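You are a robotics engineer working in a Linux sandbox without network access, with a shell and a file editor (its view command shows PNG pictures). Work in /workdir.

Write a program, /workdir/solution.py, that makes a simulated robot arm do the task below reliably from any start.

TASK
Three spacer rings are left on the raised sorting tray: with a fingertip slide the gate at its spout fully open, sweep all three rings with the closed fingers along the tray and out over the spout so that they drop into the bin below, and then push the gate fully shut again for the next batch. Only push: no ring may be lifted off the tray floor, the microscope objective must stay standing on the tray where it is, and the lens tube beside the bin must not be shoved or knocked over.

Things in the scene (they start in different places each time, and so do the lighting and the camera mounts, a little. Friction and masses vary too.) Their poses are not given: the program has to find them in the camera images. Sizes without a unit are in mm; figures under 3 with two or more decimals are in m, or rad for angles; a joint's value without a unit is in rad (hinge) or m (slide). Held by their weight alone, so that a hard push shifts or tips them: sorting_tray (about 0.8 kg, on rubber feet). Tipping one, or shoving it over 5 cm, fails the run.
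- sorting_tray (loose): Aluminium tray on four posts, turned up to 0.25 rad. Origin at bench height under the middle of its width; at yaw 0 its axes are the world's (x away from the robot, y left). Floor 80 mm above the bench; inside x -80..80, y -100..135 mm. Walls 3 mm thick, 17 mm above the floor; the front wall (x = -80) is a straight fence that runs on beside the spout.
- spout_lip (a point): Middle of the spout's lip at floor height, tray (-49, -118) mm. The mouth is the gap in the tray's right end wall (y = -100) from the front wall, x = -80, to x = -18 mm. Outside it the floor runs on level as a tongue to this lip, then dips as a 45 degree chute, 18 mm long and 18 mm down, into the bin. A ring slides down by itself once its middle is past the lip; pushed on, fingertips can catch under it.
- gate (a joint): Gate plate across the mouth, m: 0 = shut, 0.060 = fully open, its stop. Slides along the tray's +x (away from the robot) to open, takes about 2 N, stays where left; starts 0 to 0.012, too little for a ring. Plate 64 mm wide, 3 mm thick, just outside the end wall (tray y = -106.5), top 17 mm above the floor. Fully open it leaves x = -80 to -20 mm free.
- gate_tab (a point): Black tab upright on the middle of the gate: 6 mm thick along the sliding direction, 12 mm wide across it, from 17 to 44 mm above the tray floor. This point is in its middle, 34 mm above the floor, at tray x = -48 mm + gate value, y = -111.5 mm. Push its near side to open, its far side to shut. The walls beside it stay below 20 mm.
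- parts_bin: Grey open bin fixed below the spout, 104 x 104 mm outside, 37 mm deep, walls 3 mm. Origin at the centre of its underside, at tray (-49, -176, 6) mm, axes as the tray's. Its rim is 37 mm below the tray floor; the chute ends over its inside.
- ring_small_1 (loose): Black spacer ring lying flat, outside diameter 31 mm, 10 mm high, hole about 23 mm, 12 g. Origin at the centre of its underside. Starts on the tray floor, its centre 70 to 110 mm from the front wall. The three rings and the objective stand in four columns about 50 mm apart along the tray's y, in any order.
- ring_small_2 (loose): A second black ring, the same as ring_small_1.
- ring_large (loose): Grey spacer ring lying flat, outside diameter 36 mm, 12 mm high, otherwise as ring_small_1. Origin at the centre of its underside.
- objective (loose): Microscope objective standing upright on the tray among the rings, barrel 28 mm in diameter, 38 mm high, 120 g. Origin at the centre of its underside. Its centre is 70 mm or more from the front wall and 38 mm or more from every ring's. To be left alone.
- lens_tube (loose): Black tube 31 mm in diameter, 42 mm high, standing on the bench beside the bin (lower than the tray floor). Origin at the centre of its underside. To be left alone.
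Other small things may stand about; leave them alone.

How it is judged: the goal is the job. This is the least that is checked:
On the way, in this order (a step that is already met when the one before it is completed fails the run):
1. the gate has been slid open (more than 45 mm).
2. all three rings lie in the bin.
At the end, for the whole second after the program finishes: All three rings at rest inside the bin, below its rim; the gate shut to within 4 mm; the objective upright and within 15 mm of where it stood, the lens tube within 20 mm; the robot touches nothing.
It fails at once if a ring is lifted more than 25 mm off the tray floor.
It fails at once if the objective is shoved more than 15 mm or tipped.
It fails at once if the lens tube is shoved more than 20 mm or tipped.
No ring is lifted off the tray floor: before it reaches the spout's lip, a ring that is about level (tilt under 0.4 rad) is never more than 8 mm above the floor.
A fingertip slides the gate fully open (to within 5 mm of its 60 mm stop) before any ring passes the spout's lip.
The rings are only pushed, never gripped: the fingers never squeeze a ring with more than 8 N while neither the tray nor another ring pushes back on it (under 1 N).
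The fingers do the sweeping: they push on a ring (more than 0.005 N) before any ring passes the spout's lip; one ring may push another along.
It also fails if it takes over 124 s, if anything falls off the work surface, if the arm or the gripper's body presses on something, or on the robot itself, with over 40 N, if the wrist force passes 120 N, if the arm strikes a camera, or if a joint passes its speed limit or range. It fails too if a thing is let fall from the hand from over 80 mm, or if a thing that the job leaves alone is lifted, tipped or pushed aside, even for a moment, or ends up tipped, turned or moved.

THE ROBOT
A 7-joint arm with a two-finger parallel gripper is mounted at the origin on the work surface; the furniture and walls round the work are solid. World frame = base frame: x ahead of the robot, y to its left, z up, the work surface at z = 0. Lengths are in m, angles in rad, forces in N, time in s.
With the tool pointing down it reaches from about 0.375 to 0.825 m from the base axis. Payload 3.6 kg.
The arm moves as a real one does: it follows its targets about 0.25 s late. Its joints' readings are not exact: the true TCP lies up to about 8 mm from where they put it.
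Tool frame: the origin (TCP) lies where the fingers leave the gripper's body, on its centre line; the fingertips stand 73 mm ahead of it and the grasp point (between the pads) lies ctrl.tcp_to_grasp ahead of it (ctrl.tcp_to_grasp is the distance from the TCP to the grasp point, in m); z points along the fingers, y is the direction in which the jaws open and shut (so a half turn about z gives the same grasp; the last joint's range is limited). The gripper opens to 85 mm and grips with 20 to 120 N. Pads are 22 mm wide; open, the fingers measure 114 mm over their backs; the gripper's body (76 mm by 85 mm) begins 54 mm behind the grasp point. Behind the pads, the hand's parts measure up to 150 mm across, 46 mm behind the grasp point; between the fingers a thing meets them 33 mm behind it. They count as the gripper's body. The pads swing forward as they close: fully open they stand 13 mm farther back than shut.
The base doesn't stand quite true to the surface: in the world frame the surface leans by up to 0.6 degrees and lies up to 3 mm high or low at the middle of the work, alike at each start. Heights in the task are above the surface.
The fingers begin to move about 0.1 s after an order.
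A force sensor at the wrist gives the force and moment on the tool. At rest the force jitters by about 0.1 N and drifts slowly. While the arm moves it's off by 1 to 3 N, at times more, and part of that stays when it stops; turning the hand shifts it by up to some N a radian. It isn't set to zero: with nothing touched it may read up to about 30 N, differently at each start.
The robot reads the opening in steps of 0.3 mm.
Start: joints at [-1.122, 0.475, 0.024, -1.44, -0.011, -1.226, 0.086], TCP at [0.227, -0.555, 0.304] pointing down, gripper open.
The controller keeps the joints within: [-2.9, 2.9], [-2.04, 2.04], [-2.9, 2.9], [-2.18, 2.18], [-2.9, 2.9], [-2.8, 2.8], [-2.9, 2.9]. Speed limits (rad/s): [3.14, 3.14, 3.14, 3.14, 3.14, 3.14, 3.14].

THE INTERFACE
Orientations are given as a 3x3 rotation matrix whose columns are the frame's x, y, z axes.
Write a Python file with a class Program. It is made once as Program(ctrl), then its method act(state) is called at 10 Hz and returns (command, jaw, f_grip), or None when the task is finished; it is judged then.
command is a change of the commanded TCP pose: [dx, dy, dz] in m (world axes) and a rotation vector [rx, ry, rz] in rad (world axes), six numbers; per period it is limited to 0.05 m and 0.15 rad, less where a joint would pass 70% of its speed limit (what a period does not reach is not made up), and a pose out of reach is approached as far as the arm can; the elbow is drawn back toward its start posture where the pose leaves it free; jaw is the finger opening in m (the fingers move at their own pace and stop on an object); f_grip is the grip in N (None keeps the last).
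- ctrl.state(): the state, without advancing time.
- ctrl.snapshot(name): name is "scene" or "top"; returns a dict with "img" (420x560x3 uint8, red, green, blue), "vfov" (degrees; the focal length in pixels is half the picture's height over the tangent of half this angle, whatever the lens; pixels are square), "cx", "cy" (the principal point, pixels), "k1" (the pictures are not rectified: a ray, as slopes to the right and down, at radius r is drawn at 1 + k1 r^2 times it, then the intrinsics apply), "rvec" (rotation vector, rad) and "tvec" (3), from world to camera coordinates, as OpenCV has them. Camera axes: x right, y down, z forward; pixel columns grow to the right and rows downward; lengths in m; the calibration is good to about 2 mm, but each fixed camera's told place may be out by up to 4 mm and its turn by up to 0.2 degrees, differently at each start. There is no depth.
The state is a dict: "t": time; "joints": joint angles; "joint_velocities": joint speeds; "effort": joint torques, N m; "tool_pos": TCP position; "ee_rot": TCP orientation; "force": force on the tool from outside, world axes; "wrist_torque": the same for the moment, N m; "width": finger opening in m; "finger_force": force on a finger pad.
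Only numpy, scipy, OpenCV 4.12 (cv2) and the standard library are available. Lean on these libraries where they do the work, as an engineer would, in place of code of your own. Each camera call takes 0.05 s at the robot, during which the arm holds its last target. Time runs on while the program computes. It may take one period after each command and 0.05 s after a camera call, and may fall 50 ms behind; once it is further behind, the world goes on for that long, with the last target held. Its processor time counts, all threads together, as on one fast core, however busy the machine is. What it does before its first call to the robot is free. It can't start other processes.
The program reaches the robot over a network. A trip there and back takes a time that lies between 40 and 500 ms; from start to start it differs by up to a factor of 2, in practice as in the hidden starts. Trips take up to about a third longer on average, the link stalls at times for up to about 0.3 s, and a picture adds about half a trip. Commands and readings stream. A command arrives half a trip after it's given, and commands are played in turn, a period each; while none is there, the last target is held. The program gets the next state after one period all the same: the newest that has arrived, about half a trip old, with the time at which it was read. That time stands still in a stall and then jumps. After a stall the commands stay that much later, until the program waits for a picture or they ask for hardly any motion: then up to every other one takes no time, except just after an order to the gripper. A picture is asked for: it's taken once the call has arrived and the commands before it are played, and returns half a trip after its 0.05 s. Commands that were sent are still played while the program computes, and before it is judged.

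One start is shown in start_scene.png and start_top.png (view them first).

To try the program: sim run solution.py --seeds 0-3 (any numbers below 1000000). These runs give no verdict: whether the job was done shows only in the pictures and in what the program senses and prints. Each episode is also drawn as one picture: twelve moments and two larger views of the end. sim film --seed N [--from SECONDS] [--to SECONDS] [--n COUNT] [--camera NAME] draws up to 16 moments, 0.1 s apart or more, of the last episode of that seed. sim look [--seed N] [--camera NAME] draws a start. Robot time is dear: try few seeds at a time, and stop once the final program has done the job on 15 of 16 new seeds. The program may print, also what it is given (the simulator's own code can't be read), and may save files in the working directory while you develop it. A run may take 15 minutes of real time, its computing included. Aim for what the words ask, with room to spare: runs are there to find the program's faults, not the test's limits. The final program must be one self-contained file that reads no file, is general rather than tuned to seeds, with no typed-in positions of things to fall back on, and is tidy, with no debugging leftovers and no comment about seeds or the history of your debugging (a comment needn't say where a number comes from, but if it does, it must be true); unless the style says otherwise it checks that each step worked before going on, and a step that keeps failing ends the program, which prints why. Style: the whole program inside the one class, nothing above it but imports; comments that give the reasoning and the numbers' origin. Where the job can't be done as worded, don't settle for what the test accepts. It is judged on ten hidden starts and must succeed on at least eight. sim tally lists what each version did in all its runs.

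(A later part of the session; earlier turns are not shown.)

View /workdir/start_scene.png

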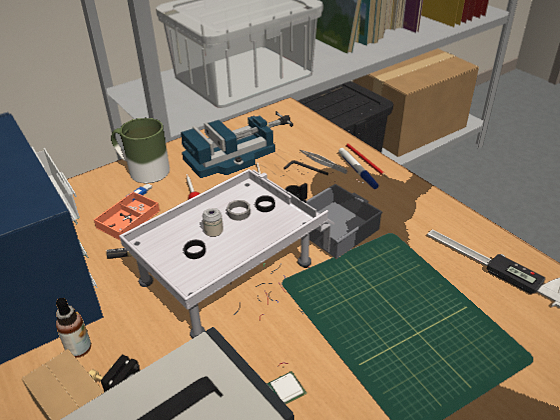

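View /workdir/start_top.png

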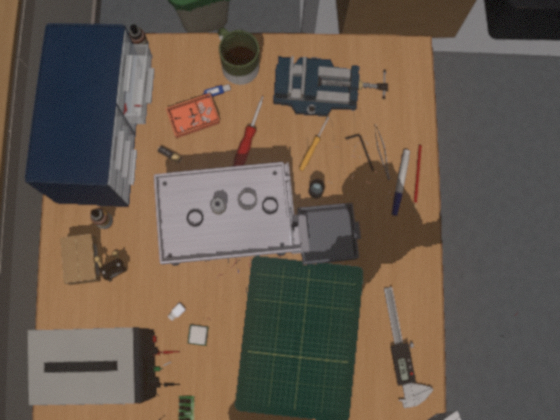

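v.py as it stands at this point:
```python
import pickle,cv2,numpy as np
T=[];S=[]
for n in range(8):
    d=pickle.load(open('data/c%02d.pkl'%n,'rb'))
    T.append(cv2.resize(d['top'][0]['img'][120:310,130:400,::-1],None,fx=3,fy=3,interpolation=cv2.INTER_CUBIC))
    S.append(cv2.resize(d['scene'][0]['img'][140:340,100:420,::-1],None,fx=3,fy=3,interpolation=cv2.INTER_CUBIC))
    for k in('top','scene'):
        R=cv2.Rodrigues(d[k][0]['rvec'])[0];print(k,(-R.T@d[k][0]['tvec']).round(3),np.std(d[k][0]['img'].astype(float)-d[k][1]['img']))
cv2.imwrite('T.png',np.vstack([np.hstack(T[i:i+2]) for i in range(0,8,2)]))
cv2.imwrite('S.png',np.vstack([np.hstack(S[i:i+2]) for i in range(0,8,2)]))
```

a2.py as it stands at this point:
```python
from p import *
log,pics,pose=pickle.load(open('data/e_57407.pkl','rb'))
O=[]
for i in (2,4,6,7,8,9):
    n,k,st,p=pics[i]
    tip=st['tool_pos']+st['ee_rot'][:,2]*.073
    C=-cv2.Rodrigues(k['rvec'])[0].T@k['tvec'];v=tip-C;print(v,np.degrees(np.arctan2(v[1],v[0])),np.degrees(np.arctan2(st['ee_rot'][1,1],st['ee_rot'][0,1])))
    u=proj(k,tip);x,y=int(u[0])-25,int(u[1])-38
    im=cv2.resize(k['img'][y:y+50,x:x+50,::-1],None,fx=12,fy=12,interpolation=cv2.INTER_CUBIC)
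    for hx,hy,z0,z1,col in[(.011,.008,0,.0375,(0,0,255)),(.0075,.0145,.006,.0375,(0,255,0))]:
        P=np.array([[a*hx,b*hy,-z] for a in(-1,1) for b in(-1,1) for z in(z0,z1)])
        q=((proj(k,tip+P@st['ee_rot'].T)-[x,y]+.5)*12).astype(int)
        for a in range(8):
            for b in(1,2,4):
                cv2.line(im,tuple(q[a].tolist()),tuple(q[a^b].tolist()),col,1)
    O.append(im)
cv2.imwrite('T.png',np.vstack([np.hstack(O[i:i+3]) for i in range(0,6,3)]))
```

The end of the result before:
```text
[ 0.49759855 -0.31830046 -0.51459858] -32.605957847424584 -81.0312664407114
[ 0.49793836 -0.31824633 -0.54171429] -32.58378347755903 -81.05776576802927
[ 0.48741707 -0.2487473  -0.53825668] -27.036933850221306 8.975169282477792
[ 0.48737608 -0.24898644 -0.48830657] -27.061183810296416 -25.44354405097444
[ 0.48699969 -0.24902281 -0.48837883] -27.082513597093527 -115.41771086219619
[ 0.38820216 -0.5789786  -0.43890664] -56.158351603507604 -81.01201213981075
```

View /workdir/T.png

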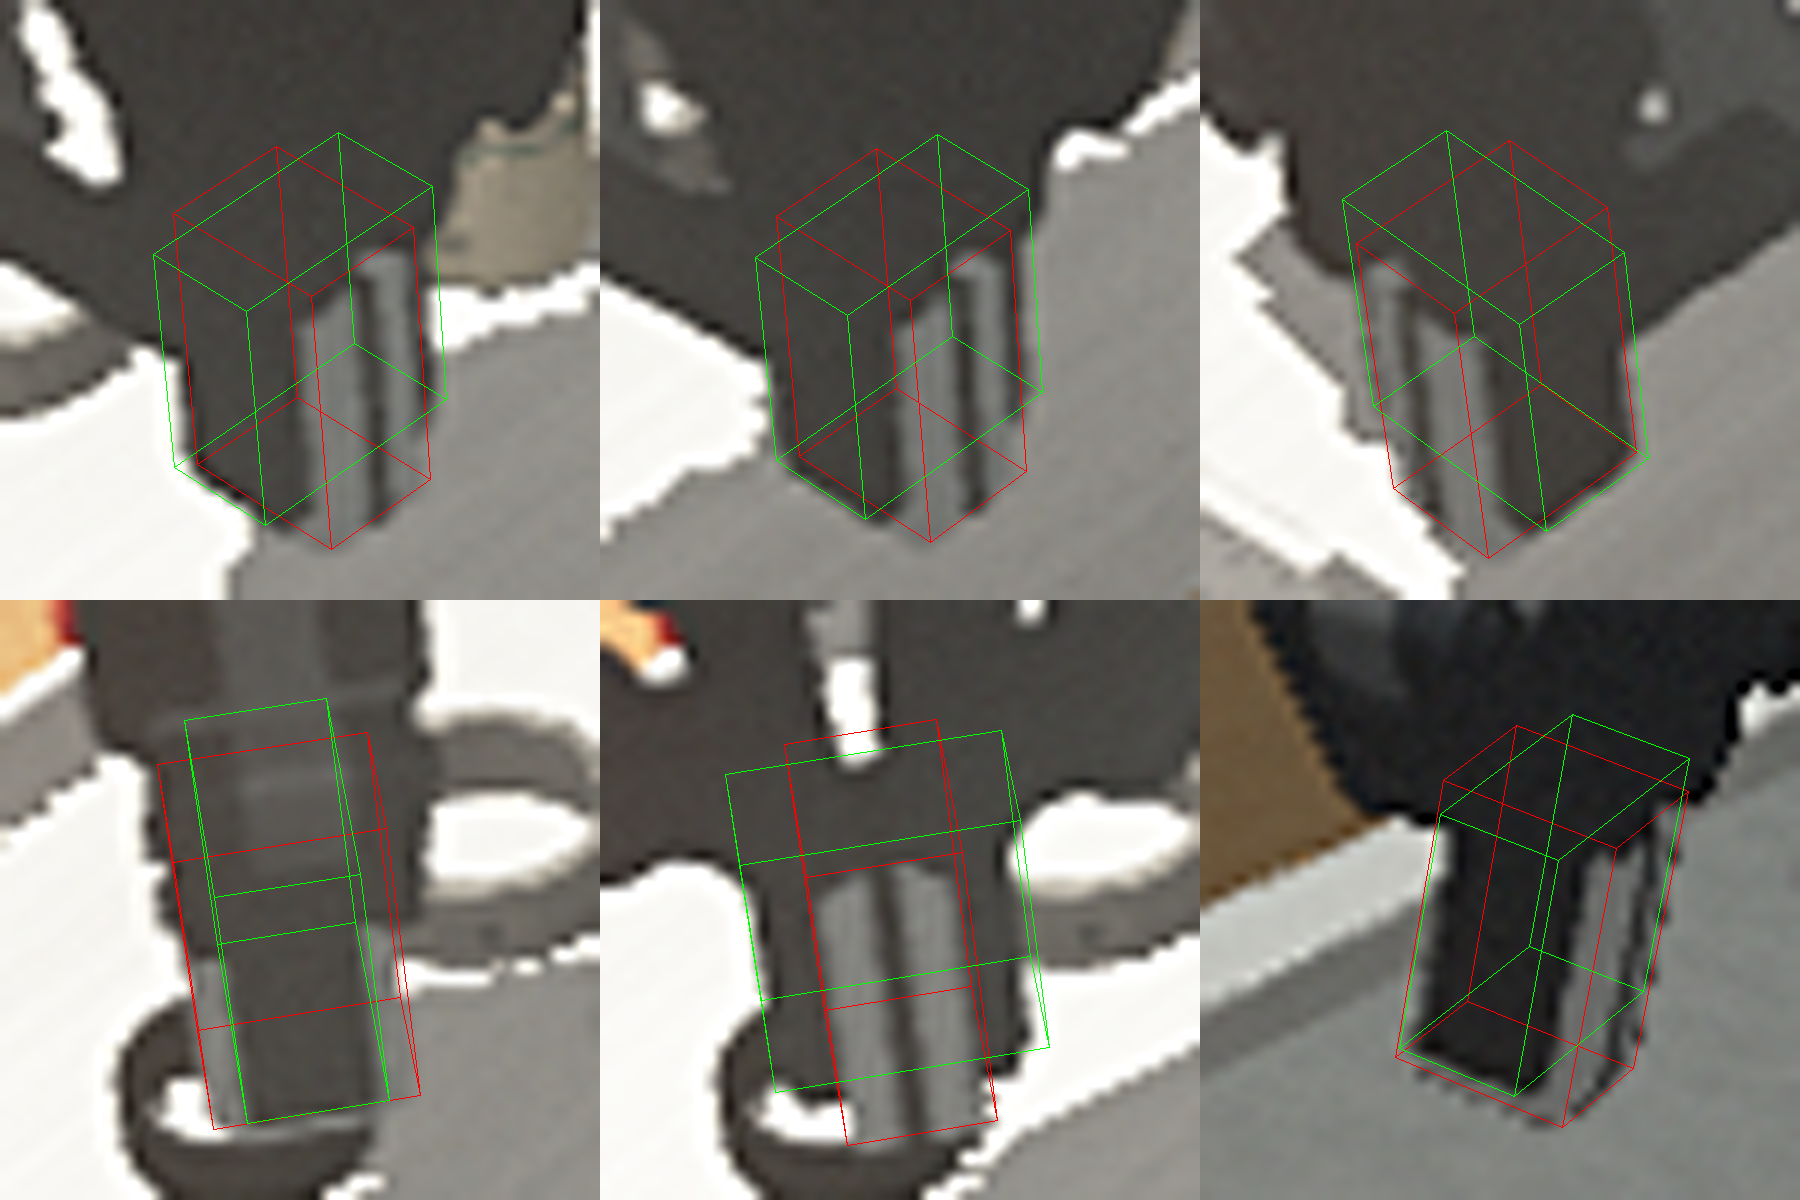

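```bash
cd /workdir; cat > solution.py <<'E'
import itertools

import cv2
import numpy as np
from scipy.spatial.transform import Rotation


class Program:
    """Open the gate, sweep the rings out one by one, shut the gate.

    The top camera places the tray and all that is on it. The cameras' and the
    arm's errors add up to more than a push tolerates, so the fingertip is first
    tied to the tray: in height by touching the floor, sideways by the scene
    camera (touching a wall would move the tray, which slides at 3 to 5 N).
    After every push the hand withdraws and a new picture decides the next one.

    Positions are in the tray's frame, in m, with z counted from its floor.
    Sizes are from the task's description unless marked as measured.
    """

    FLOOR = 0.080
    X_FENCE, X_BACK, Y_END, Y_LEFT = -0.080, 0.080, -0.100, 0.135
    X_MOUTH, Y_LIP = -0.020, -0.118
    TAB_X, TAB_Y, GATE_TRAVEL = -0.048, -0.1115, 0.060
    OBJECTIVE_RADIUS = 0.014
    # Outer radius, hole radius, height. The large ring's hole is measured.
    SMALL, LARGE = (0.0155, 0.0115, 0.010), (0.018, 0.014, 0.012)
    # The four dark screw heads in the floor, measured in the top pictures.
    SCREWS = np.array([[-0.068, -0.0865], [0.068, -0.0865],
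                       [-0.068, 0.1205], [0.068, 0.1205]])

    # Closed fingers, measured in the scene pictures: the pads make a block of
    # 22 x 16 mm; the black backs make one of 15 x 29 mm that ends 6 mm short of
    # the tip. All pushing is done with the block's flat 16 mm side (tool x).
    TIP, FACE, BACK = 0.073, 0.011, 0.0145
    OUTLINE = np.array([(a * x, b * y) for a in (-1, 1) for b in (-1, 1)
                        for x, y in ((FACE, 0), (FACE, 0.008), (0.0075, BACK), (0, BACK))])

    SWEEP_Z = 0.004     # off the floor, yet below the middle of a 10 mm ring
    GATE_Z = 0.026      # over the 20 mm walls, 18 mm down the tab's side
    TRAVEL_Z = 0.060    # over the tab (44 mm) and the objective (38 mm)
    # A ring in this lane passes the objective (edge at x >= -24 mm) and the
    # mouth, and the fence stops it from sliding off the pushing face.
    LANE_X = -0.057
    PERIOD = 0.1
    DEADLINE = 114.0    # s; a push begun later would not end within 124 s
    STEP = 0.0005       # m per pixel in the rectified pictures

    def __init__(self, ctrl):
        self.ctrl = ctrl
        self.state = None
        self.target = None          # commanded TCP position, as the joints read it
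        self.rotation = None        # commanded TCP orientation
        self.pose = None            # tray x, y, yaw as the top camera has them
        self.bias = np.zeros(3)     # joints' reading less the top camera's world
        self.slope = np.zeros((2, 3))   # change of that bias with tray x and y
        self.rings = []             # (centre, size) of the rings on the tray
        self.objective = None
        self.gate = None
        self.bin_picture = None
        self.steps = self.run()

    def act(self, state):
        self.state = state
        command = next(self.steps, None)
        return None if command is None else (command, 0.0, 20.0)

    # ------------------------------------------------------------------ the job

    def run(self):
        self.target = np.array(self.state["tool_pos"])
        self.rotation = Rotation.from_matrix(self.state["ee_rot"])
        try:
            self.survey()
            yield from self.calibrate()
            yield from self.slide_gate(self.GATE_TRAVEL)
            for _ in range(3):
                yield from self.clear_one_ring()
            yield from self.slide_gate(0.0)
            print("Done: three rings swept into the bin, gate shut.")
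        except RuntimeError as why:
            print("Stopped:", why)
            yield from self.glide(self.target + [0, 0, self.TRAVEL_Z], 0.08)

    def calibrate(self):
        """Fit the arm's error over the tray from touches at three free spots."""
        seen_from_scene = self.scene_shift()
        regions = [((-0.052, -0.040), (0.060, 0.110)),
                   ((0.045, 0.056), (-0.075, 0.112)),
                   ((-0.054, -0.044), (-0.080, -0.050))]
        spots, biases = [], []
        for xs, ys in regions:
            grid = itertools.product(np.arange(*xs, 0.002), np.arange(*ys, 0.002))
            spot = max(map(np.array, grid), key=lambda p: self.room(p[None], 0.016, self.rings))
            # With its back to the scene camera the finger shows as a black
            # tongue between pale pads, whatever lies behind it.
            sight = spot - seen_from_scene["eye"][:2]
            heading = np.arctan2(sight[1], sight[0]) + np.pi / 2
            yield from self.travel(spot, heading)
            floor = yield from self.touch_floor(spot, 0.005 if spots else 0.013)
            yield from self.settle()
            shot = self.ctrl.snapshot("scene")
            reading = self.tip(self.ctrl.state())
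            seen = self.find_finger(shot, spot, heading, reading[2] - floor)
            seen = self.to_world([*(seen - seen_from_scene["shift"]), 0.0])
            self.bias = np.r_[reading[:2], floor] - seen
            if np.linalg.norm(self.bias) > 0.022:
                raise RuntimeError("the fingertip is further off than the arm and cameras can be")
            spots.append([*spot, 1.0])
            biases.append(self.bias)
            yield from self.move([*spot, self.TRAVEL_Z], 0.15)
        fit = np.linalg.solve(spots, biases)
        self.slope, self.bias = fit[:2], fit[2]

    def slide_gate(self, goal):
        """Push the tab until a picture shows the gate within 2.5 mm of the goal."""
        sign = 1.0 if goal > self.gate else -1.0
        # Any travel beyond the stop drags the tray along, so aim barely past it
        # and add only what a picture shows to be missing.
        beyond = 0.0007
        for _ in range(3):
            # The fingers keep 8 mm from an objective that stands by the end wall.
            y = np.clip(self.objective[1] - self.OBJECTIVE_RADIUS - self.BACK - 0.008,
                        self.TAB_Y - 0.006, self.TAB_Y - 0.001)
            touch = self.TAB_X - sign * (0.003 + self.FACE)
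            yield from self.push(np.array([touch + self.gate - sign * 0.007, y]),
                                 np.array([touch + goal + sign * beyond, y]), self.GATE_Z, 0.045)
            yield from self.withdraw_and_look()
            short = sign * (goal - self.gate)
            if short < 0.0025:
                return
            beyond += min(short, 0.004)
        raise RuntimeError(f"the gate stays at {self.gate * 1000:.0f} mm, not {goal * 1000:.0f} mm")

    def clear_one_ring(self):
        """Push rings into the lane and along it until one more has left the tray."""
        count = len(self.rings)
        if count == 0:
            return
        for _ in range(5):
            start, end = self.plan_push()
            before = self.bin_picture
            yield from self.push(start, end, self.SWEEP_Z, 0.065)
            yield from self.withdraw_and_look()
            if len(self.rings) < count:
                if not self.bin_changed(before):
                    raise RuntimeError("a ring has left the tray but is not seen in the bin")
                return
        raise RuntimeError("five pushes did not get a ring into the bin")

    # ----------------------------------------------------------------- planning

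    def plan_push(self):
        """Start and end of the next push: lane first, then nearest the spout."""
        order = sorted(self.rings, key=lambda ring: (not self.in_lane(ring[0]), ring[0][1]))
        for ring in order:
            centre, (radius, _, _) = ring
            others = [other for other in self.rings if other is not ring]
            if self.in_lane(centre):
                # A ring tips once its middle is past the lip; 5 mm more covers
                # the errors without driving the fingers under it.
                goals = [(0.0, np.array([self.LANE_X, self.Y_LIP - 0.005]))]
            else:
                goals = [(abs(dy), np.array([self.LANE_X, centre[1] + dy]))
                         for dy in np.arange(-0.018, 0.0181, 0.003)]
            best = None
            for (detour, goal), aside, gap in itertools.product(
                    goals, (0.0, -0.0015, 0.0015, -0.003, 0.003), (0.007, 0.005, 0.004)):
                along = (goal - centre) / np.linalg.norm(goal - centre)
                across = np.array([-along[1], along[0]])
                behind = aside * across - (radius + self.FACE) * along
                start, end = centre + behind - gap * along, goal + behind
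                outline = self.OUTLINE @ np.array([along, across])
                swept = (np.linspace(start, end, 25)[:, None] + outline).reshape(-1, 2)
                room = min(self.room(swept, 0.0, others), gap + 0.001,
                           self.room(np.linspace(centre, goal, 25), radius, others, walls=False))
                # Up to 8 mm of room is worth having; then straight and central.
                merit = min(room, 0.008) - 0.1 * detour - 0.6 * abs(aside)
                if room > 0.001 and (best is None or merit > best[0]):
                    best = (merit, start, end)
            if best:
                return best[1:]
        raise RuntimeError("there is no room for the fingers behind any ring")

    def in_lane(self, centre):
        return centre[0] < self.LANE_X + 0.011

    def room(self, points, radius, rings, walls=True):
        """Least distance from discs at these points to the things and walls."""
        things = [(c, size[0]) for c, size in rings] + [(self.objective, self.OBJECTIVE_RADIUS)]
        gaps = [np.linalg.norm(points - c, axis=1) - r for c, r in things]
        if walls:
            x, y = points.T
            gaps += [x - self.X_FENCE, self.X_BACK - x, self.Y_LEFT - y,
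                     np.hypot(np.maximum(self.X_MOUTH - x, 0), np.maximum(y - self.Y_END, 0))]
        return np.min(gaps) - radius

    # ------------------------------------------------------------------- motion

    def to_world(self, point):
        turn = Rotation.from_euler("z", self.pose[2])
        return turn.apply(point) + [self.pose[0], self.pose[1], self.FLOOR]

    def to_tcp(self, point):
        """The TCP reading that puts the fingertip at a point of the tray."""
        return self.to_world(point) + self.bias + np.dot(point[:2], self.slope) + [0, 0, self.TIP]

    def tip(self, state):
        return state["tool_pos"] + self.TIP * state["ee_rot"][:, 2]

    def glide(self, goal, speed, rotation=None, guarded=False):
        """Straight move, eased at both ends. A guarded one stops if it lands on something."""
        rotation = self.rotation if rotation is None else rotation
        shift = goal - self.target
        turn = (rotation * self.rotation.inv()).as_rotvec()
        self.rotation = rotation
        # The eased profile peaks at 1.5 times its mean speed; 1.2 rad/s keeps
        # the wrist within the controller's limit, so no command is cut short.
        seconds = max(1.5 * np.linalg.norm(shift) / speed, 1.5 * np.linalg.norm(turn) / 1.2, 0.3)
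        u = np.linspace(0, 1, int(np.ceil(seconds / self.PERIOD)) + 1)
        free = self.state["force"][2]
        for share in np.diff(3 * u ** 2 - 2 * u ** 3):
            if guarded and self.state["force"][2] - free > 8.0:    # motion alone gives 3 N
                return False
            self.target = self.target + share * shift
            yield np.r_[share * shift, share * turn]
        return True

    def move(self, point, speed, guarded=False):
        return (yield from self.glide(self.to_tcp(point), speed, guarded=guarded))

    def travel(self, spot, heading):
        """Go above a spot, with the pushing faces square to a heading in the tray."""
        # Either face will do: take the turn nearer the last joint's middle.
        heading = (heading + np.pi / 4) % np.pi - np.pi / 4
        rotation = Rotation.from_euler("xz", [np.pi, self.pose[2] + heading])
        yield from self.glide(self.to_tcp([*spot, self.TRAVEL_Z]), 0.40, rotation)

    def hold(self, periods):
        for _ in range(periods):
            yield np.zeros(6)

    def settle(self):
        """Wait until the arm is seen to have arrived and all but stopped."""
        for _ in range(30):
            if (np.linalg.norm(self.state["tool_pos"] - self.target) < 0.003
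                    and np.abs(self.state["joint_velocities"]).max() < 0.015):
                return
            yield from self.hold(1)
        raise RuntimeError("the arm does not reach its target")

    def touch_floor(self, spot, height):
        """Lower the fingers from this height onto the floor; return the tip's z there."""
        yield from self.move([*spot, height], 0.08)
        yield from self.settle()
        free = self.state["force"][2]
        for _ in range(90):
            if self.state["force"][2] - free > 3.0:
                floor = self.tip(self.state)[2]
                yield from self.glide(np.r_[self.target[:2], floor + self.TIP + 0.005], 0.05)
                return floor
            # The arm presses with about 8 N per mm (measured), so the command
            # may not run more than 3.5 mm ahead of the delayed reading.
            lead = self.state["tool_pos"][2] - self.target[2]
            down = np.clip(0.0035 - lead, 0.0, 0.0005)
            self.target = self.target - [0, 0, down]
            yield np.array([0, 0, -down, 0, 0, 0])
        raise RuntimeError("the fingers do not find the tray's floor")

    def push(self, start, end, z, speed):
        """Come down at start, push straight to end, let go and rise."""
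        if self.state["t"] > self.DEADLINE:
            raise RuntimeError("out of time")
        along = (end - start) / np.linalg.norm(end - start)
        yield from self.travel(start, np.arctan2(along[1], along[0]))
        yield from self.hold(2)
        if (yield from self.move([*start, z], 0.07, guarded=True)):
            if (yield from self.move([*end, z], speed, guarded=True)):
                yield from self.hold(3)
                # Backing off first keeps the pads from dragging anything upward.
                yield from self.move([*(end - 0.005 * along), z], 0.03)
        yield from self.glide(np.r_[self.target[:2], self.to_tcp([*end, self.TRAVEL_Z])[2]], 0.14)

    def withdraw_and_look(self):
        """Take the arm out of the top camera's view of tray and bin, and look."""
        side = np.array([self.pose[0] - 0.21, self.pose[1] - 0.31,
                         self.FLOOR + self.TRAVEL_Z + self.TIP + 0.02])
        yield from self.glide(side, 0.40, Rotation.from_euler("xz", [np.pi, np.pi / 6]))
        yield from self.hold(2)
        self.look(self.ctrl.snapshot("top"))

    # ------------------------------------------------------------------- vision

    def survey(self):
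        for _ in range(3):
            shot = self.ctrl.snapshot("top")
            try:
                self.find_tray(shot)
                self.look(shot)
            except RuntimeError as why:
                trouble = why
                continue
            if len(self.rings) == 3:
                return
            trouble = RuntimeError(f"{len(self.rings)} rings seen on the tray, not 3")
        raise trouble

    def look(self, shot):
        """Update the tray's pose, the objective, the rings and the gate from a top picture."""
        grey = shot["img"].astype(np.float32).mean(axis=2)
        self.refine_tray(shot, grey)
        middle, half = np.array([0.0, 0.005]), np.array([0.068, 0.127])

        # The objective is a grey barrel with a dark lens (8 mm, measured) on top.
        barrel = self.cylinder(self.OBJECTIVE_RADIUS, 0.0, 0.034)
        model = [(barrel, 0.4), (self.cylinder(0.004, 0.038, 0.038), 1.0)]
        rough, _ = self.match(shot, grey, model, middle, half)
        self.objective, score = self.match(shot, grey, model, rough, 0.004)
        if score < 0.5:
            raise RuntimeError("the objective is not seen standing on the tray")

        candidates = []
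        for size in (self.SMALL, self.LARGE):
            scores = self.scores(shot, grey, self.ring_model(size), middle, half)
            for _ in range(3):
                _, _, _, peak = cv2.minMaxLoc(scores)
                cv2.circle(scores, peak, int(0.02 / self.STEP), -1.0, -1)
                rough = middle - half + np.array(peak) * self.STEP
                centre, score = self.match(shot, grey, self.ring_model(size), rough, 0.003)
                candidates.append((score, centre, size))
        self.rings = []
        for score, centre, size in sorted(candidates, key=lambda c: -c[0]):
            if score > 0.55 and self.room(centre[None], size[0], self.rings, walls=False) > -0.004:
                self.rings.append((centre, size))

        # Only the tab is black; capping the brightness hides shadows and walls.
        tab = [(self.box(0.003, 0.006, 0.017, 0.044), 1.0)]
        level = np.median(self.rectify(shot, grey, middle, half))
        centre, score = self.match(shot, np.minimum(grey, 0.5 * level), tab,
                                   [self.TAB_X + self.GATE_TRAVEL / 2, self.TAB_Y], [0.036, 0.002])
        if score < 0.5:
            raise RuntimeError("the gate's tab is not seen")
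        self.gate = centre[0] - self.TAB_X

        inside = self.rectify(shot, grey, [-0.049, -0.183], [0.046, 0.040], z=-0.068)
        self.bin_picture = cv2.GaussianBlur(inside, (0, 0), 2)

    def bin_changed(self, before):
        """Whether 40 mm2 of the bin (a ring covers 340) differs by more than the noise."""
        change = np.log(self.bin_picture + 10) - np.log(before + 10)
        return np.sum(np.abs(change - np.median(change)) > 0.12) * self.STEP ** 2 > 40e-6

    def find_tray(self, shot):
        """Rough pose: the best bright rectangle of the tray's size within the arm's reach."""
        blue = shot["img"][..., 2].astype(np.float32)    # the wooden bench is dark in blue
        step, half = 0.003, 0.33
        template = np.pad(np.ones((80, 55), np.float32), 5)    # 241 x 166 mm over the walls
        found = []
        for yaw in np.arange(-0.27, 0.28, 0.03):
            self.pose = np.array([0.6, 0.0, yaw])    # middle of the reach
            flat = self.rectify(shot, blue, [0, 0], half, z=0.017, step=step)
            _, score, _, peak = cv2.minMaxLoc(cv2.matchTemplate(flat, template, cv2.TM_CCOEFF_NORMED))
            x, y = (np.array(peak) + (np.array(template.shape[::-1]) - 1) / 2) * step - half
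            found.append((score, *self.to_world([x, y - (self.Y_END + self.Y_LEFT) / 2, 0])[:2], yaw))
        if max(found)[0] < 0.5:
            raise RuntimeError("the tray is not seen")
        self.pose = np.array(max(found)[1:])

    def refine_tray(self, shot, grey):
        """Exact pose from the screw heads, of which a ring may hide one."""
        head = [(self.cylinder(0.0035, 0.0, 0.0), 1.0)]
        seen = np.array([self.match(shot, grey, head, screw, 0.011)[0] for screw in self.SCREWS])
        fits = []
        for used in [range(4), *itertools.combinations(range(4), 3)]:
            model, found = self.SCREWS[list(used)] @ [1, 1j], seen[list(used)] @ [1, 1j]
            yaw = np.angle(np.vdot(model - model.mean(), found - found.mean()))
            shifts = found - model * np.exp(1j * yaw)
            fits.append((np.abs(shifts - shifts.mean()).max(), shifts.mean(), yaw))
        error, shift, yaw = fits[0] if fits[0][0] < 0.0008 else min(fits, key=lambda f: f[0])
        if error > 0.002:
            raise RuntimeError("the tray's screw heads are not seen")
        self.pose = np.r_[self.to_world([shift.real, shift.imag, 0])[:2], self.pose[2] + yaw]

    def scene_shift(self):
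        """Where the scene camera is, and by how much it sees the tray displaced."""
        shot = self.ctrl.snapshot("scene")
        grey = shot["img"].astype(np.float32).mean(axis=2)
        shifts = []
        for centre, size in self.rings:
            seen, score = self.match(shot, grey, self.ring_model(size), centre, 0.02, blur=0.0008)
            if score > 0.6:
                shifts.append(seen - centre)
        if not shifts:
            raise RuntimeError("the scene camera does not show the rings")
        return {"eye": self.eye(shot), "shift": np.median(shifts, axis=0)}

    def find_finger(self, shot, guess, heading, height):
        """Where the scene camera sees the fingertip, given its height over the floor."""
        grey = shot["img"].astype(np.float32).mean(axis=2)
        black = np.percentile(self.rectify(shot, grey, guess, 0.025), 5)
        back = self.box(0.0075, self.BACK, height + 0.006, height + 0.050)
        back = Rotation.from_euler("z", heading).apply(back)
        # Only the lowest part is compared; above it the linkage widens.
        seen, score = self.match(shot, np.clip(grey, black + 10, black + 50), [(back, 1.0)],
                                 guess, 0.02, blur=0.0008, extent=0.018)
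        if score < 0.6:
            raise RuntimeError("the scene camera does not show the fingertip")
        return seen

    def eye(self, shot):
        """The camera's place in the tray's frame."""
        world = -Rotation.from_rotvec(shot["rvec"]).inv().apply(shot["tvec"])
        return Rotation.from_euler("z", -self.pose[2]).apply(world - self.to_world([0, 0, 0]))

    def rectify(self, shot, image, centre, half, z=0.0, step=STEP):
        """A level patch of the tray as a picture: columns along x, rows along y."""
        half = np.broadcast_to(half, 2)
        corner = self.to_world([*(centre - half), z])
        camera = Rotation.from_rotvec(shot["rvec"])
        axes = (camera * Rotation.from_euler("z", self.pose[2])).as_matrix()
        to_camera = np.c_[axes[:, :2] * step, camera.apply(corner) + shot["tvec"]]
        focal = image.shape[0] / 2 / np.tan(np.radians(shot["vfov"]) / 2)
        matrix = np.array([[focal, 0, shot["cx"]], [0, focal, shot["cy"]], [0, 0, 1]])
        size = tuple(int(round(2 * h / step)) + 1 for h in half)
        maps = cv2.initUndistortRectifyMap(matrix, np.array([shot["k1"], 0, 0, 0]),
                                           np.linalg.inv(to_camera), np.eye(3), size, cv2.CV_32FC1)
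        return cv2.remap(image, *maps, cv2.INTER_CUBIC)

    def scores(self, shot, image, model, centre, half, blur=0.0015, extent=None):
        """How well a model fits at each place within centre +- half.

        A model is a list of (corners of a convex part, its darkness). Its outline
        is cast from the camera onto the floor and compared with the rectified
        picture, along with a 3 mm margin around it.
        """
        eye = self.eye(shot) - [*centre, 0]
        cast = [(eye + (part - eye) * eye[2] / (eye[2] - part[:, 2:]))[:, :2] for part, _ in model]
        reach = int((extent or np.abs(np.vstack(cast)).max() + 0.004) / self.STEP)
        template = np.zeros((2 * reach + 1,) * 2, np.float32)
        mask = np.zeros(template.shape, np.uint8)

        def draw(canvas, points, value):
            fine = np.round((points / self.STEP + reach) * 16).astype(np.int32)
            cv2.fillConvexPoly(canvas, cv2.convexHull(fine), value, shift=4)

        for points, (_, darkness) in zip(cast, model):
            draw(template, points, -darkness)
        draw(mask, np.vstack(cast), 1)
        mask = cv2.dilate(mask, cv2.getStructuringElement(cv2.MORPH_ELLIPSE, (13, 13)))
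        template = cv2.GaussianBlur(template, (0, 0), blur / self.STEP)
        patch = self.rectify(shot, image, centre, np.add(half, reach * self.STEP))
        # A faint fixed ripple keeps the score defined where the patch is flat.
        patch = patch - patch.mean() + np.indices(patch.shape).sum(axis=0) % 2
        result = cv2.matchTemplate(patch.astype(np.float32), template, cv2.TM_CCOEFF_NORMED, mask=mask)
        return np.nan_to_num(result, posinf=0.0, neginf=0.0)

    def match(self, shot, image, model, centre, half, **options):
        """The model's best place within centre +- half, and its score (1 is perfect)."""
        _, score, _, peak = cv2.minMaxLoc(self.scores(shot, image, model, centre, half, **options))
        return np.subtract(centre, half) + np.array(peak) * self.STEP, score

    @staticmethod
    def box(half_x, half_y, low, high):
        return np.array(list(itertools.product((-half_x, half_x), (-half_y, half_y), (low, high))))

    @staticmethod
    def cylinder(radius, low, high):
        return np.array([(radius * np.cos(a), radius * np.sin(a), z)
                         for a in np.linspace(0, 2 * np.pi, 25) for z in (low, high)])

    def ring_model(self, size):
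        outer, inner = (self.cylinder(radius, 0.0, size[2]) for radius in size[:2])
        return [(np.vstack([outer[i:i + 4], inner[i:i + 4]]), 1.0) for i in range(0, 48, 2)]
E
cat > t1.py <<'E'
import pickle,numpy as np,time,glob
from solution import Program
np.set_printoptions(precision=1,suppress=True,linewidth=170)
class P(Program):
    def match(s,*a,**k):
        r=super().match(*a,**k);s.m.append(r);return r
class C:
    def __init__(s,d):s.d=d
    def snapshot(s,n):return s.d[n][0]
for n in range(8):
    d=pickle.load(open('data/c%02d.pkl'%n,'rb'));p=P(C(d));p.m=[];t=time.time();p.survey();t=time.time()-t
    print(n,'%.2f'%t,p.pose*1e3,'gate %.1f'%(p.gate*1e3),p.objective*1e3,[(c*1e3,s[0]) for c,s in p.rings]);print('   ',[round(m[1],2) for m in p.m])
    p.m=[];sh=p.scene_shift();print('   scene',[((m[0]-r[0])*1e3,round(m[1],2)) for m,r in zip(p.m,p.rings)])
    t=time.time();print('   ',np.array(p.plan_push()).ravel()*1e3,time.time()-t)
log,pics,pose=pickle.load(open('data/e_57407.pkl','rb'))
p=P(C({'top':[pics[0][1]],'scene':[pics[1][1]]}));p.m=[];p.survey();sh=p.scene_shift();print(sh,p.pose*1e3,pose*1e3)
from scipy.spatial.transform import Rotation as R
for i in (2,4,5,6,7):
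    n,k,st,_=pics[i];tip=p.tip(st);q=R.from_euler('z',-p.pose[2]).apply(tip-p.to_world([0,0,0]))
    h=np.arctan2(st['ee_rot'][1,0],st['ee_rot'][0,0])-p.pose[2]
    try:seen=p.find_finger(k,q[:2],h,q[2]+.0018);print((q[:2]-seen+sh['shift'])*1e3,p.m[-1][1])
    except Exception as e:print(e,p.m[-1])
E
python3 t1.py
```

```text
Traceback (most recent call last):
  File "/workdir/t1.py", line 2, in <module>
    from solution import Program
  File "/workdir/solution.py", line 8, in <module>
    class Program:
  File "/workdir/solution.py", line 37, in Program
    for x, y in ((FACE, 0), (FACE, 0.008), (0.0075, BACK), (0, BACK))])
                  ^^^^
NameError: name 'FACE' is not defined
```

```bash
cd /workdir; python3 - <<'E'
s=open('solution.py').read()
s=s.replace('''    OUTLINE = np.array([(a * x, b * y) for a in (-1, 1) for b in (-1, 1)
                        for x, y in ((FACE, 0), (FACE, 0.008), (0.0075, BACK), (0, BACK))])
''','''    OUTLINE = (np.array([[FACE, 0], [FACE, 0.008], [0.0075, BACK], [0, BACK]])[:, None]
               * [[1, 1], [1, -1], [-1, 1], [-1, -1]]).reshape(-1, 2)
''')
open('solution.py','w').write(s)
E
python3 t1.py
```

```text
0 0.21 [567.3  54.1 212.8] gate 4.5 [ 21. -31.] [(array([14.5, 26. ]), 0.0155), (array([-2. , 78.5]), 0.018), (array([ -2.5, -79. ]), 0.0155)]
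    [0.99, 0.99, 0.99, 0.99, 0.8, 0.81, 0.97, 0.96, 0.41, 0.96, 0.64, 0.6, 0.79]
   scene [(array([2.5, 3.5]), 0.89), (array([1.5, 4.5]), 0.86), (array([3., 3.]), 0.83)]
    [ 31.  -77.5 -30.5 -77.5] 0.025682449340820312
1 0.21 [569.9  22.  207.2] gate 8.5 [ -39.5 -109. ] [(array([-4., 78.]), 0.0155), (array([ 17.5, -26. ]), 0.018), (array([  0., -72.]), 0.0155)]
    [0.98, 0.99, 0.99, 0.99, 0.66, 0.67, 0.96, 0.96, 0.4, 0.96, 0.6, 0.57, 0.79]
   scene [(array([ 1., -3.]), 0.91), (array([ 1.5, -1.5]), 0.92), (array([ 2. , -2.5]), 0.87)]
    [ 33.5 -73.8 -30.5 -70.4] 0.027000904083251953
2 0.22 [573.8  30.2 159. ] gate 6.5 [ -7.5 -27. ] [(array([17., 78.]), 0.0155), (array([ 27.5, -80.5]), 0.0155), (array([26. , 27.5]), 0.018)]
    [0.99, 0.98, 0.99, 0.99, 0.75, 0.73, 0.96, 0.96, 0.38, 0.94, 0.64, 0.62, 0.86]
   scene [(array([-7.5,  0. ]), 0.89), (array([-7.5, -0.5]), 0.78), (array([-7.5,  1. ]), 0.88)]
    [ 61.  -77.5 -30.5 -77.5] 0.023441076278686523
3 0.21 [573.8  47.1 238.3] gate -0.5 [-18.   13.5] [(array([ 3., 76.]), 0.0155), (array([ 27.5, -70.5]), 0.0155), (array([ -5.5, -28. ]), 0.018)]
    [0.92, 0.96, 0.77, 0.8, 0.63, 0.64, 0.92, 0.92, 0.44, 0.87, 0.62, 0.61, 0.88]
   scene [(array([-7.5,  7.5]), 0.86), (array([-7. ,  8.5]), 0.86), (array([-7. ,  9.5]), 0.81)]
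    [ 61.  -70.5 -30.5 -70.5] 0.02550959587097168
4 0.19 [570.1  28.7 171.3] gate 10.5 [ 28.  -21.5] [(array([ 3.5, 77. ]), 0.0155), (array([ 21. , -80.5]), 0.0155), (array([14.5, 24. ]), 0.018)]
    [0.99, 0.98, 0.99, 1.0, 0.71, 0.73, 0.97, 0.97, 0.4, 0.97, 0.61, 0.58, 0.77]
   scene [(array([ 3.5, -0.5]), 0.9), (array([ 5., -2.]), 0.82), (array([4., 0.]), 0.87)]
    [ 54.5 -77.5 -30.5 -77.5] 0.024368762969970703
5 0.21 [576.4  51.6  76.8] gate 5.5 [-2.5 73. ] [(array([-4. , 20.5]), 0.0155), (array([ 23., -31.]), 0.0155), (array([ 26.5, -71. ]), 0.018)]
    [0.99, 0.99, 0.99, 0.99, 0.77, 0.79, 0.97, 0.96, 0.4, 0.96, 0.63, 0.62, 0.77]
   scene [(array([4.5, 1.5]), 0.88), (array([5., 1.]), 0.84), (array([5.5, 1. ]), 0.73)]
    [ 62.5 -71.  -28.  -71. ] 0.02712559700012207
6 0.21 [579.1  20.5  90. ] gate -1.5 [  8.5 -74. ] [(array([18., 76.]), 0.018), (array([ 26.5, -21.5]), 0.0155), (array([ 5.5, 21. ]), 0.0155)]
    [0.99, 0.99, 0.99, 0.99, 0.71, 0.75, 0.97, 0.96, 0.45, 0.97, 0.63, 0.63, 0.83]
   scene [(array([-6.5,  2. ]), 0.87), (array([-6.5,  2. ]), 0.9), (array([-6.,  2.]), 0.9)]
    [ 60.  -21.5 -30.5 -21.5] 0.02647256851196289
7 0.22 [557.5  11.2 247.3] gate 4.5 [ -43.5 -110. ] [(array([  5.5, -29. ]), 0.0155), (array([19. , 28.5]), 0.0155), (array([ 19.5, -77.5]), 0.018)]
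    [0.99, 0.99, 0.99, 0.99, 0.7, 0.69, 0.98, 0.97, 0.37, 0.93, 0.64, 0.59, 0.72]
   scene [(array([3.5, 0. ]), 0.93), (array([3.5, 0.5]), 0.9), (array([4., 0.]), 0.82)]
    [ 52.4 -80.1 -28.1 -73.8] 0.02650904655456543
{'eye': array([-0.5,  0.4,  0.5]), 'shift': array([-0.,  0.])} [573.8  30.2 159. ] [574.1  29.7 157.2]
the scene camera does not show the fingertip (array([-0.1,  0. ]), 0.0)
[-27.   9.] 0.6332451701164246
[-26.5   4. ] 0.6670693159103394
[-21.  13.] 0.6173170208930969
the scene camera does not show the fingertip (array([-0.1,  0.1]), 0.0)
```

```bash
cd /workdir; cat > t2.py <<'E'
import pickle,numpy as np,cv2
from solution import Program
from scipy.spatial.transform import Rotation as R
class C:
    def __init__(s,d):s.d=d
    def snapshot(s,n):return s.d[n][0]
O=[];Q=[]
for n in range(8):
    d=pickle.load(open('data/c%02d.pkl'%n,'rb'));p=Program(C(d));p.survey();sh=d['top'][0];g=sh['img'].astype('f4').mean(2)
    o={1:(.013,.029),7:(.003,.081)}.get(n,p.objective)
    O.append(cv2.resize(p.rectify(sh,g,o,.025),(220,220)));Q.append(cv2.resize(p.rectify(sh,g,[-.048+p.gate,-.1115],.025),(220,220)))
log,pics,pose=pickle.load(open('data/e_57407.pkl','rb'))
p=Program(C({'top':[pics[0][1]],'scene':[pics[1][1]]}));p.survey();F=[];G=[]
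for i in (2,4,5,6):
    n,k,st,_=pics[i];tip=p.tip(st);q=R.from_euler('z',-p.pose[2]).apply(tip-p.to_world([0,0,0]));g=k['img'].astype('f4').mean(2)
    b=np.percentile(p.rectify(k,g,q[:2],.025),5);print(q,b)
    F.append(cv2.resize(p.rectify(k,g,q[:2],.04),(220,220)));G.append(cv2.resize(p.rectify(k,(np.clip(g,b+10,b+50)-b)*5,q[:2],.04),(220,220)))
cv2.imwrite('T.png',np.vstack([np.hstack(O),np.hstack(Q),np.hstack(F+G)]).clip(0,255).astype('u1'))
E
python3 t2.py
```

View /workdir/T.png

```text
[-0.05137017  0.03950227  0.02518112] 103.90867
[-0.05102607  0.03950192 -0.00193459] 60.151512
[-0.05093382  0.09509741  0.00137943] 58.149998
[-0.05041323  0.10979016  0.00152302] 60.22001
```

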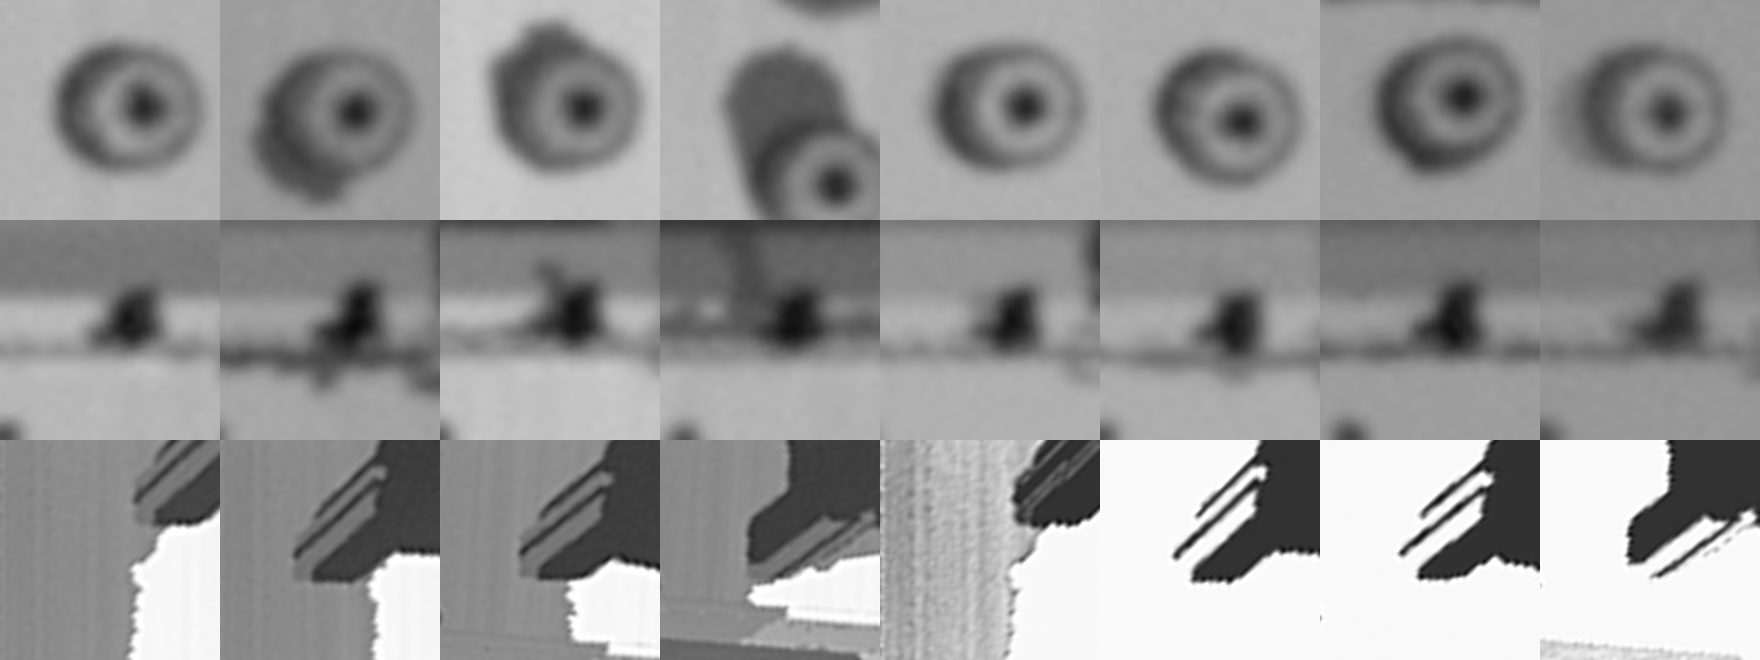

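```bash
cd /workdir; python3 - <<'E'
s=open('solution.py').read()
a=s.index("        # The objective is a grey barrel");b=s.index("        if score < 0.5:\n            raise RuntimeError(\"the objective")
s=s[:a]+'''        # From above the objective is a bull's-eye: dark rim, pale shoulder, black
        # lens (measured). Its shadow is ignored by comparing no margin around it.
        model = [(self.cylinder(0.0135, 0.032, 0.032), 0.5), (self.cylinder(0.010, 0.036, 0.036), 0.15),
                 (self.cylinder(0.0035, 0.038, 0.038), 1.0)]
        rough, _ = self.match(shot, grey, model, [0.018, 0.016], [0.038, 0.106], margin=0)
        self.objective, score = self.match(shot, grey, model, rough, 0.004, margin=0)
'''+s[b:]
s=s.replace("        middle, half = np.array([0.0, 0.005]), np.array([0.068, 0.127])\n\n","\n")
s=s.replace("        candidates = []\n","        middle, half = np.array([0.0, -0.002]), np.array([0.068, 0.124])    # floor and tongue\n        candidates = []\n")
s=s.replace("blur=0.0015, extent=None","blur=0.0015, margin=0.003, extent=None").replace("along with a 3 mm margin around it","along with a margin around it")
s=s.replace("        mask = cv2.dilate(mask, cv2.getStructuringElement(cv2.MORPH_ELLIPSE, (13, 13)))","        width = 2 * round(margin / self.STEP) + 1\n        mask = cv2.dilate(mask, cv2.getStructuringElement(cv2.MORPH_ELLIPSE, (width, width)))")
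open('solution.py','w').write(s)
s=open('t1.py').read().replace("(2,4,5,6,7)","()");open('t1.py','w').write(s)
E
python3 t1.py | grep -v scene
cat > devtail.py <<'E'

import pickle
Base=Program
class Program(Base):
    def __init__(s,ctrl):
        class C:
            def snapshot(_,n):
                k=ctrl.snapshot(n);s.pics.append((n,k,ctrl.state(),s.target.copy()));return k
            def state(_): return ctrl.state()
        s.pics=[];s.log=[];s.m=[];s.ev=[];np.set_printoptions(precision=1,suppress=True,linewidth=170);super().__init__(C())
    def match(s,*a,**k):
        r=super().match(*a,**k);s.m.append(round(r[1],2));return r
    def look(s,shot):
        s.m=[];b=s.bin_picture
        try: super().look(shot)
        finally:
            ch=0
            if b is not None:
                c=np.log(s.bin_picture+10)-np.log(b+10);ch=np.sum(np.abs(c-np.median(c))>.12)/4
            print('t%.1f'%s.state['t'],s.pose*1e3,'g%.1f'%(s.gate*1e3),'o',s.objective*1e3,*[c*1e3 for c,_ in s.rings],'bin',ch,*s.m[5:])
    def find_finger(s,shot,guess,h,height):
        s.ev.append((len(s.pics)-1,s.pose.copy(),guess,h,height))
        r=super().find_finger(shot,guess,h,height);print(' t%.1f finger'%s.state['t'],guess*1e3,r*1e3,'h%.1f'%(height*1e3),s.m[-1]);return r
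    def calibrate(s):
        yield from super().calibrate();print(' bias',s.bias*1e3,'slope/100mm',s.slope.ravel()*100)
    def push(s,a,b,z,v):
        print('   push',a*1e3,b*1e3);yield from super().push(a,b,z,v)
    def act(s,st):
        r=super().act(st)
        if s.pose is not None: s.log.append((st,s.target.copy(),s.pose.copy(),s.bias.copy(),s.slope.copy()))
        if r is None:
            n='data/r_%d.pkl'%(s.log[0][2][0]*1e6);print(n);pickle.dump((s.log,s.pics,s.ev),open(n,'wb'))
        return r
E
cat solution.py devtail.py > dev.py; sim run dev.py --seeds 1
```

```text
0 0.19 [567.3  54.1 212.8] gate 4.5 [ 21.5 -30.5] [(array([14.5, 26. ]), 0.0155), (array([-2. , 78.5]), 0.018), (array([ -2.5, -79. ]), 0.0155)]
    [0.99, 0.99, 0.99, 0.99, 0.8, 0.8, 0.97, 0.96, 0.41, 0.96, 0.64, 0.6, 0.79]
    [ 31.  -77.5 -30.5 -77.5] 0.025609970092773438
1 0.17 [569.9  22.  207.2] gate 8.5 [12.  29.5] [(array([-4., 78.]), 0.0155), (array([ 17.5, -26. ]), 0.018), (array([  0., -72.]), 0.0155)]
    [0.98, 0.99, 0.99, 0.99, 0.83, 0.83, 0.96, 0.96, 0.4, 0.96, 0.6, 0.57, 0.79]
    [ 33.5 -72.  -30.5 -72. ] 0.02282857894897461
2 0.17 [573.8  30.2 159. ] gate 6.5 [ -6.5 -26. ] [(array([17., 78.]), 0.0155), (array([ 27.5, -80.5]), 0.0155), (array([26. , 27.5]), 0.018)]
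    [0.99, 0.98, 0.99, 0.99, 0.82, 0.81, 0.96, 0.96, 0.38, 0.94, 0.64, 0.62, 0.86]
    [ 61.  -77.5 -30.5 -77.5] 0.02345585823059082
3 0.17 [573.8  47.1 238.3] gate -0.5 [-10.   30.5] [(array([ 3., 76.]), 0.0155), (array([ 27.5, -70.5]), 0.0155), (array([ -5.5, -28. ]), 0.018)]
    [0.92, 0.96, 0.77, 0.8, 0.72, 0.71, 0.92, 0.92, 0.44, 0.87, 0.62, 0.61, 0.88]
    [ 61.  -70.5 -30.5 -70.5] 0.028209447860717773
4 0.18 [570.1  28.7 171.3] gate 10.5 [ 28.5 -21. ] [(array([ 3.5, 77. ]), 0.0155), (array([ 21. , -80.5]), 0.0155), (array([14.5, 24. ]), 0.018)]
    [0.99, 0.98, 0.99, 1.0, 0.84, 0.84, 0.97, 0.97, 0.4, 0.97, 0.61, 0.58, 0.77]
    [ 54.5 -77.5 -30.5 -77.5] 0.025365829467773438
5 0.17 [576.4  51.6  76.8] gate 5.5 [-2.5 73. ] [(array([-4. , 20.5]), 0.0155), (array([ 23., -31.]), 0.0155), (array([ 26.5, -71. ]), 0.018)]
    [0.99, 0.99, 0.99, 0.99, 0.85, 0.84, 0.97, 0.96, 0.4, 0.96, 0.63, 0.62, 0.77]
    [ 62.5 -71.  -28.  -71. ] 0.02514028549194336
6 0.17 [579.1  20.5  90. ] gate -1.5 [  9. -74.] [(array([18., 76.]), 0.018), (array([ 26.5, -21.5]), 0.0155), (array([ 5.5, 21. ]), 0.0155)]
    [0.99, 0.99, 0.99, 0.99, 0.83, 0.84, 0.97, 0.96, 0.45, 0.97, 0.63, 0.63, 0.83]
    [ 60.  -21.5 -30.5 -21.5] 0.024640798568725586
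7 0.17 [557.5  11.2 247.3] gate 4.5 [ 1.  80.5] [(array([  5.5, -29. ]), 0.0155), (array([19. , 28.5]), 0.0155), (array([ 19.5, -77.5]), 0.018)]
    [0.99, 0.99, 0.99, 0.99, 0.84, 0.84, 0.98, 0.97, 0.37, 0.93, 0.64, 0.59, 0.72]
    [ 55.5 -77.5 -28.  -77.5] 0.022793054580688477
{'eye': array([-0.5,  0.4,  0.5]), 'shift': array([-0.,  0.])} [573.8  30.2 159. ] [574.1  29.7 157.2]
seed 1: ran (10.27 s, 0.15 s of it while the program computed)
  peaks (forces smoothed over 0.04 s; joint_speed as a share of its limit): {'wrist_N': 0.83, 'joint_speed': 0.22}
  printed:
    t0.0 [569.9  22.  207.2] g8.5 o [12.  29.5] [-4. 78.] [ 17.5 -26. ] [  0. -72.] bin 0 0.83 0.96 0.96 0.4 0.96 0.6 0.57 0.79
    Stopped: the arm does not reach its target
    data/r_569917.pkl
seed 1 drawn, picture: /workdir/pics/film_10_1.png
1 run
```

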